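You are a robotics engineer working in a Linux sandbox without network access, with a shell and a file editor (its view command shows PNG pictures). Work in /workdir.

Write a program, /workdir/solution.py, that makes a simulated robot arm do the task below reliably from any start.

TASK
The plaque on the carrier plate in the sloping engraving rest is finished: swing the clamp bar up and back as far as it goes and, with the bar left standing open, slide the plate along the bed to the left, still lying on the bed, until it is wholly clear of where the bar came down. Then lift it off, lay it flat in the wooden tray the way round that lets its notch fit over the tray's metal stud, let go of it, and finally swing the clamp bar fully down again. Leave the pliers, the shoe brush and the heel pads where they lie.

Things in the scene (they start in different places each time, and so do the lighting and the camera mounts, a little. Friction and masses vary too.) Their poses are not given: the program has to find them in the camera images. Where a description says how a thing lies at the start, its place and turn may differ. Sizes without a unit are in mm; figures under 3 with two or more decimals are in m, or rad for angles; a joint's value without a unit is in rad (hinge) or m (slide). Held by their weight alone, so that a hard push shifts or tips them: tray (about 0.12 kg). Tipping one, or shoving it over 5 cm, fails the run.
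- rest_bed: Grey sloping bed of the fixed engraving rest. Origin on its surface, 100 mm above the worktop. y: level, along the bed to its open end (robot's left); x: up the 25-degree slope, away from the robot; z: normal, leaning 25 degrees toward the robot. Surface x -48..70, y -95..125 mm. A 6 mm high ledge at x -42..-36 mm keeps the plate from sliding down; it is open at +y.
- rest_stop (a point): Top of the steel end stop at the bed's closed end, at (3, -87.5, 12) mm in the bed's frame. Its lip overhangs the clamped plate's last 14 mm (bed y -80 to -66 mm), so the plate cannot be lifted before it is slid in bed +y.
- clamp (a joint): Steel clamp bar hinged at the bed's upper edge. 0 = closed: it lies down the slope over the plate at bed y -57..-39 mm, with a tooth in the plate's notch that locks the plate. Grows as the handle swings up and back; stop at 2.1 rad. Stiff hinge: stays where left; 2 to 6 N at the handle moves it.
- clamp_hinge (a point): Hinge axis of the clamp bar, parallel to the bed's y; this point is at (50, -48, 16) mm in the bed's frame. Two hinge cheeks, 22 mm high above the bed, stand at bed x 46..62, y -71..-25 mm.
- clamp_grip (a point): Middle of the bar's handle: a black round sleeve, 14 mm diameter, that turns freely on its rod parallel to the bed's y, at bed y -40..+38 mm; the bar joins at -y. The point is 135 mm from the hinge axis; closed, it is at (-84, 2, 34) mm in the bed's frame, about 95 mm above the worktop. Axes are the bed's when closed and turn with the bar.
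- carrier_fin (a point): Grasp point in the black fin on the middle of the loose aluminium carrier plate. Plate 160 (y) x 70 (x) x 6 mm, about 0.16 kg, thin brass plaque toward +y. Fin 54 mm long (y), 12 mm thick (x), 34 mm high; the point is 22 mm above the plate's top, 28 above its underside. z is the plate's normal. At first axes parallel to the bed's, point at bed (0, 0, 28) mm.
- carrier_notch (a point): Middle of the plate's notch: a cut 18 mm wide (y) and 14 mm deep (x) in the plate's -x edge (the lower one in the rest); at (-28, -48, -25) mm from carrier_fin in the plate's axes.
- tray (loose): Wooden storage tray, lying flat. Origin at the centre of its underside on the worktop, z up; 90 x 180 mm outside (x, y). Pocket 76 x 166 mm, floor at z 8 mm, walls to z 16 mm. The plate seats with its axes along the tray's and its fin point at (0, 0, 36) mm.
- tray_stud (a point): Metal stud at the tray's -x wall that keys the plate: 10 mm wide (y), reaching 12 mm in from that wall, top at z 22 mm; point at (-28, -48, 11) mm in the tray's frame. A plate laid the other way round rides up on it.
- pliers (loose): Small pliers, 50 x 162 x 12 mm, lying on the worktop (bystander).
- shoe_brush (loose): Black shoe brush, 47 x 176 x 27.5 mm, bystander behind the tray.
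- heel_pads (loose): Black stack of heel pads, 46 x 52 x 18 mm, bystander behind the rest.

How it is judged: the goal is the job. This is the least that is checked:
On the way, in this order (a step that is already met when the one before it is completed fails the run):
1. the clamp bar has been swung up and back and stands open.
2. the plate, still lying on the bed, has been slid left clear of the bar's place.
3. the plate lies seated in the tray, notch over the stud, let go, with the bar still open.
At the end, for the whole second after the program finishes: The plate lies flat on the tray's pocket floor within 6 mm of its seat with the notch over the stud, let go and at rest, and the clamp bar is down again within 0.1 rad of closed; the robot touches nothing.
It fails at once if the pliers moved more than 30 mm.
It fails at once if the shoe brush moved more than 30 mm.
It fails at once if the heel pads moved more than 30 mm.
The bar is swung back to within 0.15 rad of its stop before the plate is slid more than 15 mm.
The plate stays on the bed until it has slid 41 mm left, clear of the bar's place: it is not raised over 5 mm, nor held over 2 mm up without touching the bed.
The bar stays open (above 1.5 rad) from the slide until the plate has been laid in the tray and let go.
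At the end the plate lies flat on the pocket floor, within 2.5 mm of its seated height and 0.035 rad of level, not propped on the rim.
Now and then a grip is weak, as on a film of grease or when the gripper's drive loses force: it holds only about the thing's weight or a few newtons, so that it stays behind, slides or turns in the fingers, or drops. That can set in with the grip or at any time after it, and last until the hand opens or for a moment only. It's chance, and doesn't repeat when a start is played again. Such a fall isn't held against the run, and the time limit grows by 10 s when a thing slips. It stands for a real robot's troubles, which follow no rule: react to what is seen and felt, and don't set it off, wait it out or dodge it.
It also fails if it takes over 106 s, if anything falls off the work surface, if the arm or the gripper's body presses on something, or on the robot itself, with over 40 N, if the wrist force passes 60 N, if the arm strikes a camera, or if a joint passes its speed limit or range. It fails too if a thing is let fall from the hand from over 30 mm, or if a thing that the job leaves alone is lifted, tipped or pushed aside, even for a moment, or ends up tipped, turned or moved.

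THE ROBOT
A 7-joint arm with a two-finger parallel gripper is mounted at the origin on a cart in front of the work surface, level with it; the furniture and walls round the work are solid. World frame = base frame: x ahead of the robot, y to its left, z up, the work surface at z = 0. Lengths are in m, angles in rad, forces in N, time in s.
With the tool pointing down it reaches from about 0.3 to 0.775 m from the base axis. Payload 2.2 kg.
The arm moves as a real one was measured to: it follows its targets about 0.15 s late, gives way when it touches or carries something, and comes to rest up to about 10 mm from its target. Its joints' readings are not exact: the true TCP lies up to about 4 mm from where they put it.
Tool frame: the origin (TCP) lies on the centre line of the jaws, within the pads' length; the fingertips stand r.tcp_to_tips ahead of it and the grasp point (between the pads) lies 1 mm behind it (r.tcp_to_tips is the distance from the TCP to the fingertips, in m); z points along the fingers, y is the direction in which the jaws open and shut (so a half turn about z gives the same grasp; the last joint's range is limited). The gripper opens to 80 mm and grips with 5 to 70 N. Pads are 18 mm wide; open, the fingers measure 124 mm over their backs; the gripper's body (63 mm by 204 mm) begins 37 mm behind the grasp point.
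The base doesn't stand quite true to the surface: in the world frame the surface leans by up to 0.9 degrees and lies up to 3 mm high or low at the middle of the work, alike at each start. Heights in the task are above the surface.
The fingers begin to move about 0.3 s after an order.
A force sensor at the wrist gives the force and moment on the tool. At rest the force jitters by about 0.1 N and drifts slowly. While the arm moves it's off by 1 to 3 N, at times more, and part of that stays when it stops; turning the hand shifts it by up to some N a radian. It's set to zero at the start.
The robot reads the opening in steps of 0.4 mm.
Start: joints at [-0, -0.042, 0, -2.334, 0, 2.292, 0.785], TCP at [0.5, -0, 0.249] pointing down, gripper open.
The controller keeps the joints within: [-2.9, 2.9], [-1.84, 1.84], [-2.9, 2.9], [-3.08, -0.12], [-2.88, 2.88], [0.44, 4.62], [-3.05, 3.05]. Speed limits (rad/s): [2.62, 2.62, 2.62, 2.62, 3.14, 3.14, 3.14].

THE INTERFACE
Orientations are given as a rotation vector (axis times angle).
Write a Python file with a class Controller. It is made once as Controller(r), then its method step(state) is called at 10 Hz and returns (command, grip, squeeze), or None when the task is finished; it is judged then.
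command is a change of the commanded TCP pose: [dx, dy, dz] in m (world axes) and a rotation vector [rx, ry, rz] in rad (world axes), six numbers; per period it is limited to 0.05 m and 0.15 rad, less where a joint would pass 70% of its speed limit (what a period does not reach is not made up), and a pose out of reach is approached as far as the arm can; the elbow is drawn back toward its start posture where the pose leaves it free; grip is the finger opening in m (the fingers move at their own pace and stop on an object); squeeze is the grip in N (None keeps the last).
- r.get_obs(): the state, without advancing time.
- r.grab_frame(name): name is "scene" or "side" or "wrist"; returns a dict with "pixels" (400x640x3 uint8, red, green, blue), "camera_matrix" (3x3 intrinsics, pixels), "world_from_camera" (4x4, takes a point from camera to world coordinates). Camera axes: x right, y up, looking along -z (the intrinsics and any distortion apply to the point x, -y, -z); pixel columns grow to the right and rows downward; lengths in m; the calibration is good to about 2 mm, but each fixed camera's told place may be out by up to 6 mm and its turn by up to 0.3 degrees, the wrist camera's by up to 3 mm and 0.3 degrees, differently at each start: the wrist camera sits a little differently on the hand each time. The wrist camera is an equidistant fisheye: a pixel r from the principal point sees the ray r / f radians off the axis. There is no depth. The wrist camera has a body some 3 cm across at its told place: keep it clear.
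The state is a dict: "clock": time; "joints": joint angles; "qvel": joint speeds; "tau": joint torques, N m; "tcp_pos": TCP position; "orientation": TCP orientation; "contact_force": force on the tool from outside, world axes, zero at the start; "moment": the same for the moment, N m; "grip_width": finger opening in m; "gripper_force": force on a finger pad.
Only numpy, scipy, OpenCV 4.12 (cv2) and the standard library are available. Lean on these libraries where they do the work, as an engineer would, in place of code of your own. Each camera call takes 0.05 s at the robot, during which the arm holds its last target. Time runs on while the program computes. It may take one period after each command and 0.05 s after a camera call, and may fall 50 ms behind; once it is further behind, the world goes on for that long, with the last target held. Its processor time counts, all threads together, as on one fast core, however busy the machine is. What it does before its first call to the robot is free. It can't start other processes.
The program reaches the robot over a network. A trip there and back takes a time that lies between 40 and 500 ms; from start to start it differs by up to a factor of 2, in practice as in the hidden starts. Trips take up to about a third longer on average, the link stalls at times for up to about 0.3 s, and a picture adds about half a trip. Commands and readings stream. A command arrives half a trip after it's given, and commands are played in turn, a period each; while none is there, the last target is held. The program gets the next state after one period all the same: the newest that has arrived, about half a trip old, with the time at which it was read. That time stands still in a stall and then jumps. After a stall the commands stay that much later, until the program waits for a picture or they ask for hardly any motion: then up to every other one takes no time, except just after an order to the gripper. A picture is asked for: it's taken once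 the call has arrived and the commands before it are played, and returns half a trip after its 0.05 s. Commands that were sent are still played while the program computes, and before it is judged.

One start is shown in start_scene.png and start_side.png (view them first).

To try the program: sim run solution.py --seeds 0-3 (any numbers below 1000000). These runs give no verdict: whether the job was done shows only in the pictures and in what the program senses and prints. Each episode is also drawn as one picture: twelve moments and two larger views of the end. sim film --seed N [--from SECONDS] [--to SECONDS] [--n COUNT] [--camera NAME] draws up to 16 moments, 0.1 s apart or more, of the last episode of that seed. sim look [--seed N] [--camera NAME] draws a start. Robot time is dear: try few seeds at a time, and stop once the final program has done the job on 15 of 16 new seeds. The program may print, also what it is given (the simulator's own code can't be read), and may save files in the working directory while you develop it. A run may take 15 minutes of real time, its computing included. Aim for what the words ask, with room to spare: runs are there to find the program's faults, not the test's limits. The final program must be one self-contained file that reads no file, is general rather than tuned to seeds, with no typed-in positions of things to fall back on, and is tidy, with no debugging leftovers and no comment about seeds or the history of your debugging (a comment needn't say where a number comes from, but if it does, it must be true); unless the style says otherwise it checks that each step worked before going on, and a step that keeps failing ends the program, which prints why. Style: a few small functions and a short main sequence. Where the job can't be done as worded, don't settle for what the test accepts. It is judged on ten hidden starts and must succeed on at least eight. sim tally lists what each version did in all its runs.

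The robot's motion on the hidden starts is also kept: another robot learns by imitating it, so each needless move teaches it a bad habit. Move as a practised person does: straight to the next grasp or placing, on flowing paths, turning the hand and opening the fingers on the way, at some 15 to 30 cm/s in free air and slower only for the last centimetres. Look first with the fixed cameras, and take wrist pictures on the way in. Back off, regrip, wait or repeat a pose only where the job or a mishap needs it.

View /workdir/start_scene.png

View /workdir/start_side.png

```bash
cd /workdir; ls -la; sim --help; sim run --help; sim look --help; sim film --help; nproc; python3 -c "import cv2,scipy,sys;print(cv2.__version__,scipy.__version__,sys.version)"; python3 -c "import matplotlib"
```

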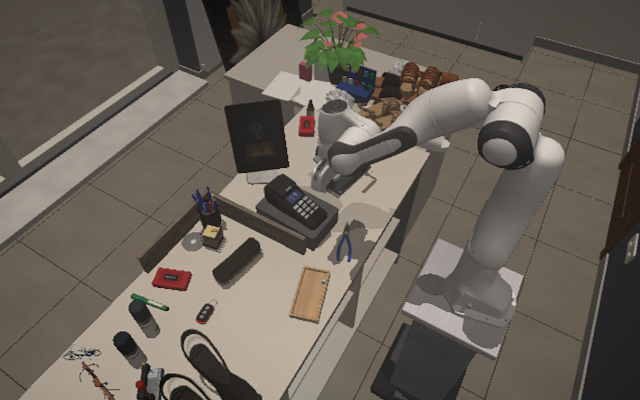

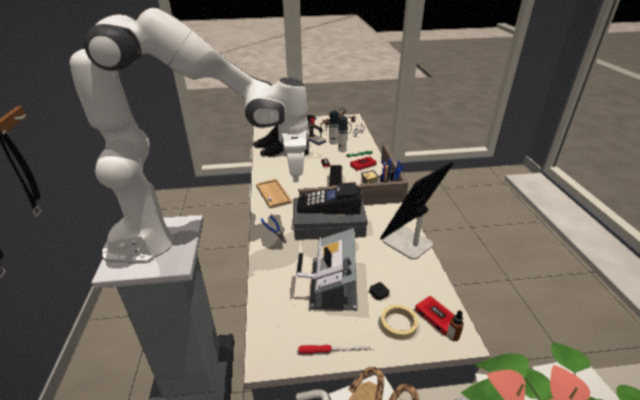

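```text
total 796
drwxr-xr-x  3 agent agent   4096 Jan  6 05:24 .
drwxr-xr-x 23 root  root    4096 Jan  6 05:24 ..
drwxr-xr-x  2 agent agent   4096 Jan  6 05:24 pics
-rw-r--r--  1 agent agent 400348 Jan  1  1970 start_scene.png
-rw-r--r--  1 agent agent 400535 Jan  1  1970 start_side.png
usage: sim [-h] {run,look,film,tally} ...

positional arguments:
  {run,look,film,tally}

options:
  -h, --help            show this help message and exit
usage: sim run [-h] [--seeds SEEDS] [--film] program

positional arguments:
  program

options:
  -h, --help     show this help message and exit
  --seeds SEEDS
  --film
usage: sim look [-h] [--seed SEED] [--camera CAMERA]

options:
  -h, --help       show this help message and exit
  --seed SEED
  --camera CAMERA
usage: sim film [-h] [--seed SEED] [--from START] [--to STOP] [--n N]
                [--camera CAMERA]

options:
  -h, --help       show this help message and exit
  --seed SEED
  --from START
  --to STOP
  --n N
  --camera CAMERA
4
4.12.0 1.16.1 3.13.15 (main, Aug  5 2026, 12:25:43) [GCC 15.3.0]
Traceback (most recent call last):
  File "<string>", line 1, in <module>
    import matplotlib
ModuleNotFoundError: No module named 'matplotlib'
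```

```bash
cd /workdir; mkdir -p data; cat > cap.py <<'E'
import numpy as np, pickle, time, os
class Controller:
    def __init__(s,r):
        s.r=r
        print([a for a in dir(r) if not a.startswith('_')], r.tcp_to_tips)
        o=r.get_obs(); print(o)
        d={'obs':o}
        for n in ('scene','side','wrist'):
            d[n]=r.grab_frame(n); print(n,r.get_obs()['clock'],{k:v for k,v in d[n].items() if k!='pixels'})
        i=len([f for f in os.listdir('/workdir/data') if f.startswith('start')])
        pickle.dump(d,open(f'/workdir/data/start_{time.time():.3f}.pkl','wb'))
    def step(s,st):
        return None
E
sim run cap.py --seeds 0-7 | tee cap.log | head -90; ls data pics
```

```text
seed 0: ran (1.94 s)
  peaks (forces smoothed over 0.04 s; joint_speed as a share of its limit): {'wrist_N': 0.03, 'joint_speed': 0.0}
  printed:
    ['Unreachable', 'get_obs', 'grab_frame', 'tcp_to_tips'] 0.008
    {'clock': 0.0, 'joints': array([-1.08912126e-04, -4.23443233e-02,  1.17332584e-04, -2.33672440e+00,
           -6.70136283e-08,  2.29222863e+00,  7.85417280e-01]), 'qvel': array([-3.21006030e-03, -1.01458462e-03, -2.58487814e-03, -6.87044423e-05,
            1.33627088e-03,  5.15427601e-03,  6.68260738e-04]), 'tau': array([  0.30261185, -26.94591917,   0.27601708,  21.2727515 ,
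             0.46958346,   2.43798844,   0.04018567]), 'tcp_pos': array([4.98999944e-01, 3.72245583e-06, 2.48412196e-01]), 'orientation': array([ 3.14158579e+00, -1.87224584e-05, -3.37947743e-03]), 'contact_force': array([0., 0., 0.]), 'moment': array([-0.00160423, -0.00103768, -0.00241302]), 'gripper_force': 0.0, 'grip_width': 0.080514}
    scene 0.15 {'camera_matrix': array([[446.03455928,   0.        , 317.93569323],
           [  0.        , 446.03455928, 199.77559141],
           [  0.        ,   0.        ,   1.        ]]), 'world_from_camera': array([[-0.89003856,  0.34157726, -0.3019211 ,  0.07646524],
           [-0.4557764 , -0.68118452,  0.57293588,  0.84253016],
           [-0.00996211,  0.64754354,  0.76196334,  1.24840666],
           [ 0.        ,  0.        ,  0.        ,  1.        ]])}
    side 0.3667 {'camera_matrix': array([[398.5429425 ,   0.        , 314.34048227],
           [  0.        , 398.5429425 , 205.16176332],
           [  0.        ,   0.        ,   1.        ]]), 'world_from_camera': array([[ 0.99094027,  0.09194716, -0.09789335,  0.42025551],
           [-0.13294296,  0.5680664 , -0.81217408, -1.08878498],
           [-0.01906718,  0.81783023,  0.57514359,  0.85963678],
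           [ 0.        ,  0.        ,  0.        ,  1.        ]])}
    wrist 0.5917 {'camera_matrix': array([[316.76706853,   0.        , 311.88342646],
           [  0.        , 316.76706853, 197.0011001 ],
           [  0.        ,   0.        ,   1.        ]]), 'world_from_camera': array([[ 9.78785761e-04,  9.35255755e-01,  3.53971346e-01,
             5.76570057e-01],
           [-9.99999521e-01,  9.10900799e-04,  3.58390810e-04,
             1.59879934e-02],
           [ 1.27542858e-05, -3.53971527e-01,  9.35256199e-01,
             3.31137216e-01],
           [ 0.00000000e+00,  0.00000000e+00,  0.00000000e+00,
             1.00000000e+00]])}
seed 1: ran (2.13 s)
  peaks (forces smoothed over 0.04 s; joint_speed as a share of its limit): {'wrist_N': 0.03, 'joint_speed': 0.0}
  printed:
    ['Unreachable', 'get_obs', 'grab_frame', 'tcp_to_tips'] 0.008
    {'clock': 0.0, 'joints': array([-9.80547954e-05, -4.23343731e-02,  1.02191073e-04, -2.33673521e+00,
            3.00004877e-06,  2.29225735e+00,  7.85395820e-01]), 'qvel': array([-0.00273757,  0.00018536,  0.00357963,  0.00272651,  0.00174186,
            0.0027017 ,  0.00159395]), 'tau': array([  0.30314535, -26.94194944,   0.27792547,  21.27747701,
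             0.47311964,   2.43951309,   0.04012352]), 'tcp_pos': array([4.99000809e-01, 1.95382333e-06, 2.48405098e-01]), 'orientation': array([ 3.14158877e+00,  5.09428656e-06, -3.36697596e-03]), 'contact_force': array([0., 0., 0.]), 'moment': array([ 0.00238119, -0.00544806,  0.00161186]), 'gripper_force': 0.0, 'grip_width': 0.080514}
    scene 0.2167 {'camera_matrix': array([[446.03455928,   0.        , 317.93569323],
           [  0.        , 446.03455928, 199.77559141],
           [  0.        ,   0.        ,   1.        ]]), 'world_from_camera': array([[-0.86655252,  0.38191454, -0.32129116,  0.09263897],
           [-0.49907932, -0.65979968,  0.56176883,  0.86094424],
           [ 0.00255988,  0.64715197,  0.76235673,  1.2508487 ],
           [ 0.        ,  0.        ,  0.        ,  1.        ]])}
    side 0.4583 {'camera_matrix': array([[398.5429425 ,   0.        , 314.34048227],
           [  0.        , 398.5429425 , 205.16176332],
           [  0.        ,   0.        ,   1.        ]]), 'world_from_camera': array([[ 0.99352029,  0.07522863, -0.08519444,  0.4378616 ],
           [-0.11330175,  0.59652507, -0.79455683, -1.08352836],
           [-0.00895281,  0.79906101,  0.60118329,  0.88276265],
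           [ 0.        ,  0.        ,  0.        ,  1.        ]])}
    wrist 0.725 {'camera_matrix': array([[316.76706853,   0.        , 311.88342646],
           [  0.        , 316.76706853, 197.0011001 ],
           [  0.        ,   0.        ,   1.        ]]), 'world_from_camera': array([[ 9.78798122e-04,  9.35255720e-01,  3.53971439e-01,
             5.76570435e-01],
           [-9.99999521e-01,  9.10926138e-04,  3.58358777e-04,
             1.59917722e-02],
           [ 1.27152608e-05, -3.53971620e-01,  9.35256164e-01,
             3.31138057e-01],
           [ 0.00000000e+00,  0.00000000e+00,  0.00000000e+00,
             1.00000000e+00]])}
seed 2: ran (2.24 s)
  peaks (forces smoothed over 0.04 s; joint_speed as a share of its limit): {'wrist_N': 0.03, 'joint_speed': 0.0}
  printed:
    ['Unreachable', 'get_obs', 'grab_frame', 'tcp_to_tips'] 0.008
    {'clock': 0.0, 'joints': array([-8.34408482e-05, -4.23340015e-02,  1.09174068e-04, -2.33672542e+00,
           -8.81246614e-06,  2.29226606e+00,  7.85403056e-01]), 'qvel': array([ 0.00203519,  0.00147453,  0.00202738, -0.00242427,  0.00134299,
            0.00105305,  0.00059517]), 'tau': array([  0.30254024, -26.9455932 ,   0.27199241,  21.2727082 ,
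             0.47067101,   2.43825786,   0.03589179]), 'tcp_pos': array([4.99006574e-01, 1.15161531e-05, 2.48409887e-01]), 'orientation': array([ 3.14157961e+00,  3.99125766e-05, -3.33848171e-03]), 'contact_force': array([0., 0., 0.]), 'moment': array([ 0.0005997 ,  0.00312865, -0.00170398]), 'gripper_force': 0.0, 'grip_width': 0.080514}
    scene 0.2667 {'camera_matrix': array([[446.03455928,   0.        , 317.93569323],
           [  0.        , 446.03455928, 199.77559141],
           [  0.        ,   0.        ,   1.        ]]), 'world_from_camera': array([[-0.87047756,  0.37971162, -0.31318988,  0.07180911],
           [-0.49215635, -0.66222837,  0.56500949,  0.84232854],
           [ 0.00713744,  0.64596647,  0.76333242,  1.25700648],
           [ 0.        ,  0.        ,  0.        ,  1.        ]])}
    side 0.5667 {'camera_matrix': array([[398.5429425 ,   0.        , 314.34048227],
           [  0.        , 398.5429425 , 205.16176332],
           [  0.        ,   0.        ,   1.        ]]), 'world_from_camera': array([[ 0.9923139 ,  0.08082597, -0.0937032 ,  0.44293565],
           [-0.12304225,  0.56379695, -0.81669677, -1.08863692],
           [-0.01318073,  0.821949  ,  0.56940856,  0.87790264],
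           [ 0.        ,  0.        ,  0.        ,  1.        ]])}
    wrist 0.8583 {'camera_matrix': array([[316.76706853,   0.        , 311.88342646],
           [  0.        , 316.76706853, 197.0011001 ],
           [  0.        ,   0.        ,   1.        ]]), 'world_from_camera': array([[ 9.78626891e-04,  9.35255748e-01,  3.53971367e-01,
             5.76567941e-01],
           [-9.99999521e-01,  9.10773615e-04,  3.58278030e-04,
             1.59989828e-02],
           [ 1.26938046e-05, -3.53971548e-01,  9.35256191e-01,
             3.31137984e-01],
           [ 0.00000000e+00,  0.00000000e+00,  0.00000000e+00,
             1.00000000e+00]])}
data:
start_1799213195.583.pkl
start_1799213195.588.pkl
start_1799213195.610.pkl
start_1799213195.643.pkl
start_1799213204.645.pkl
start_1799213204.695.pkl
start_1799213204.888.pkl
start_1799213205.411.pkl

pics:
```

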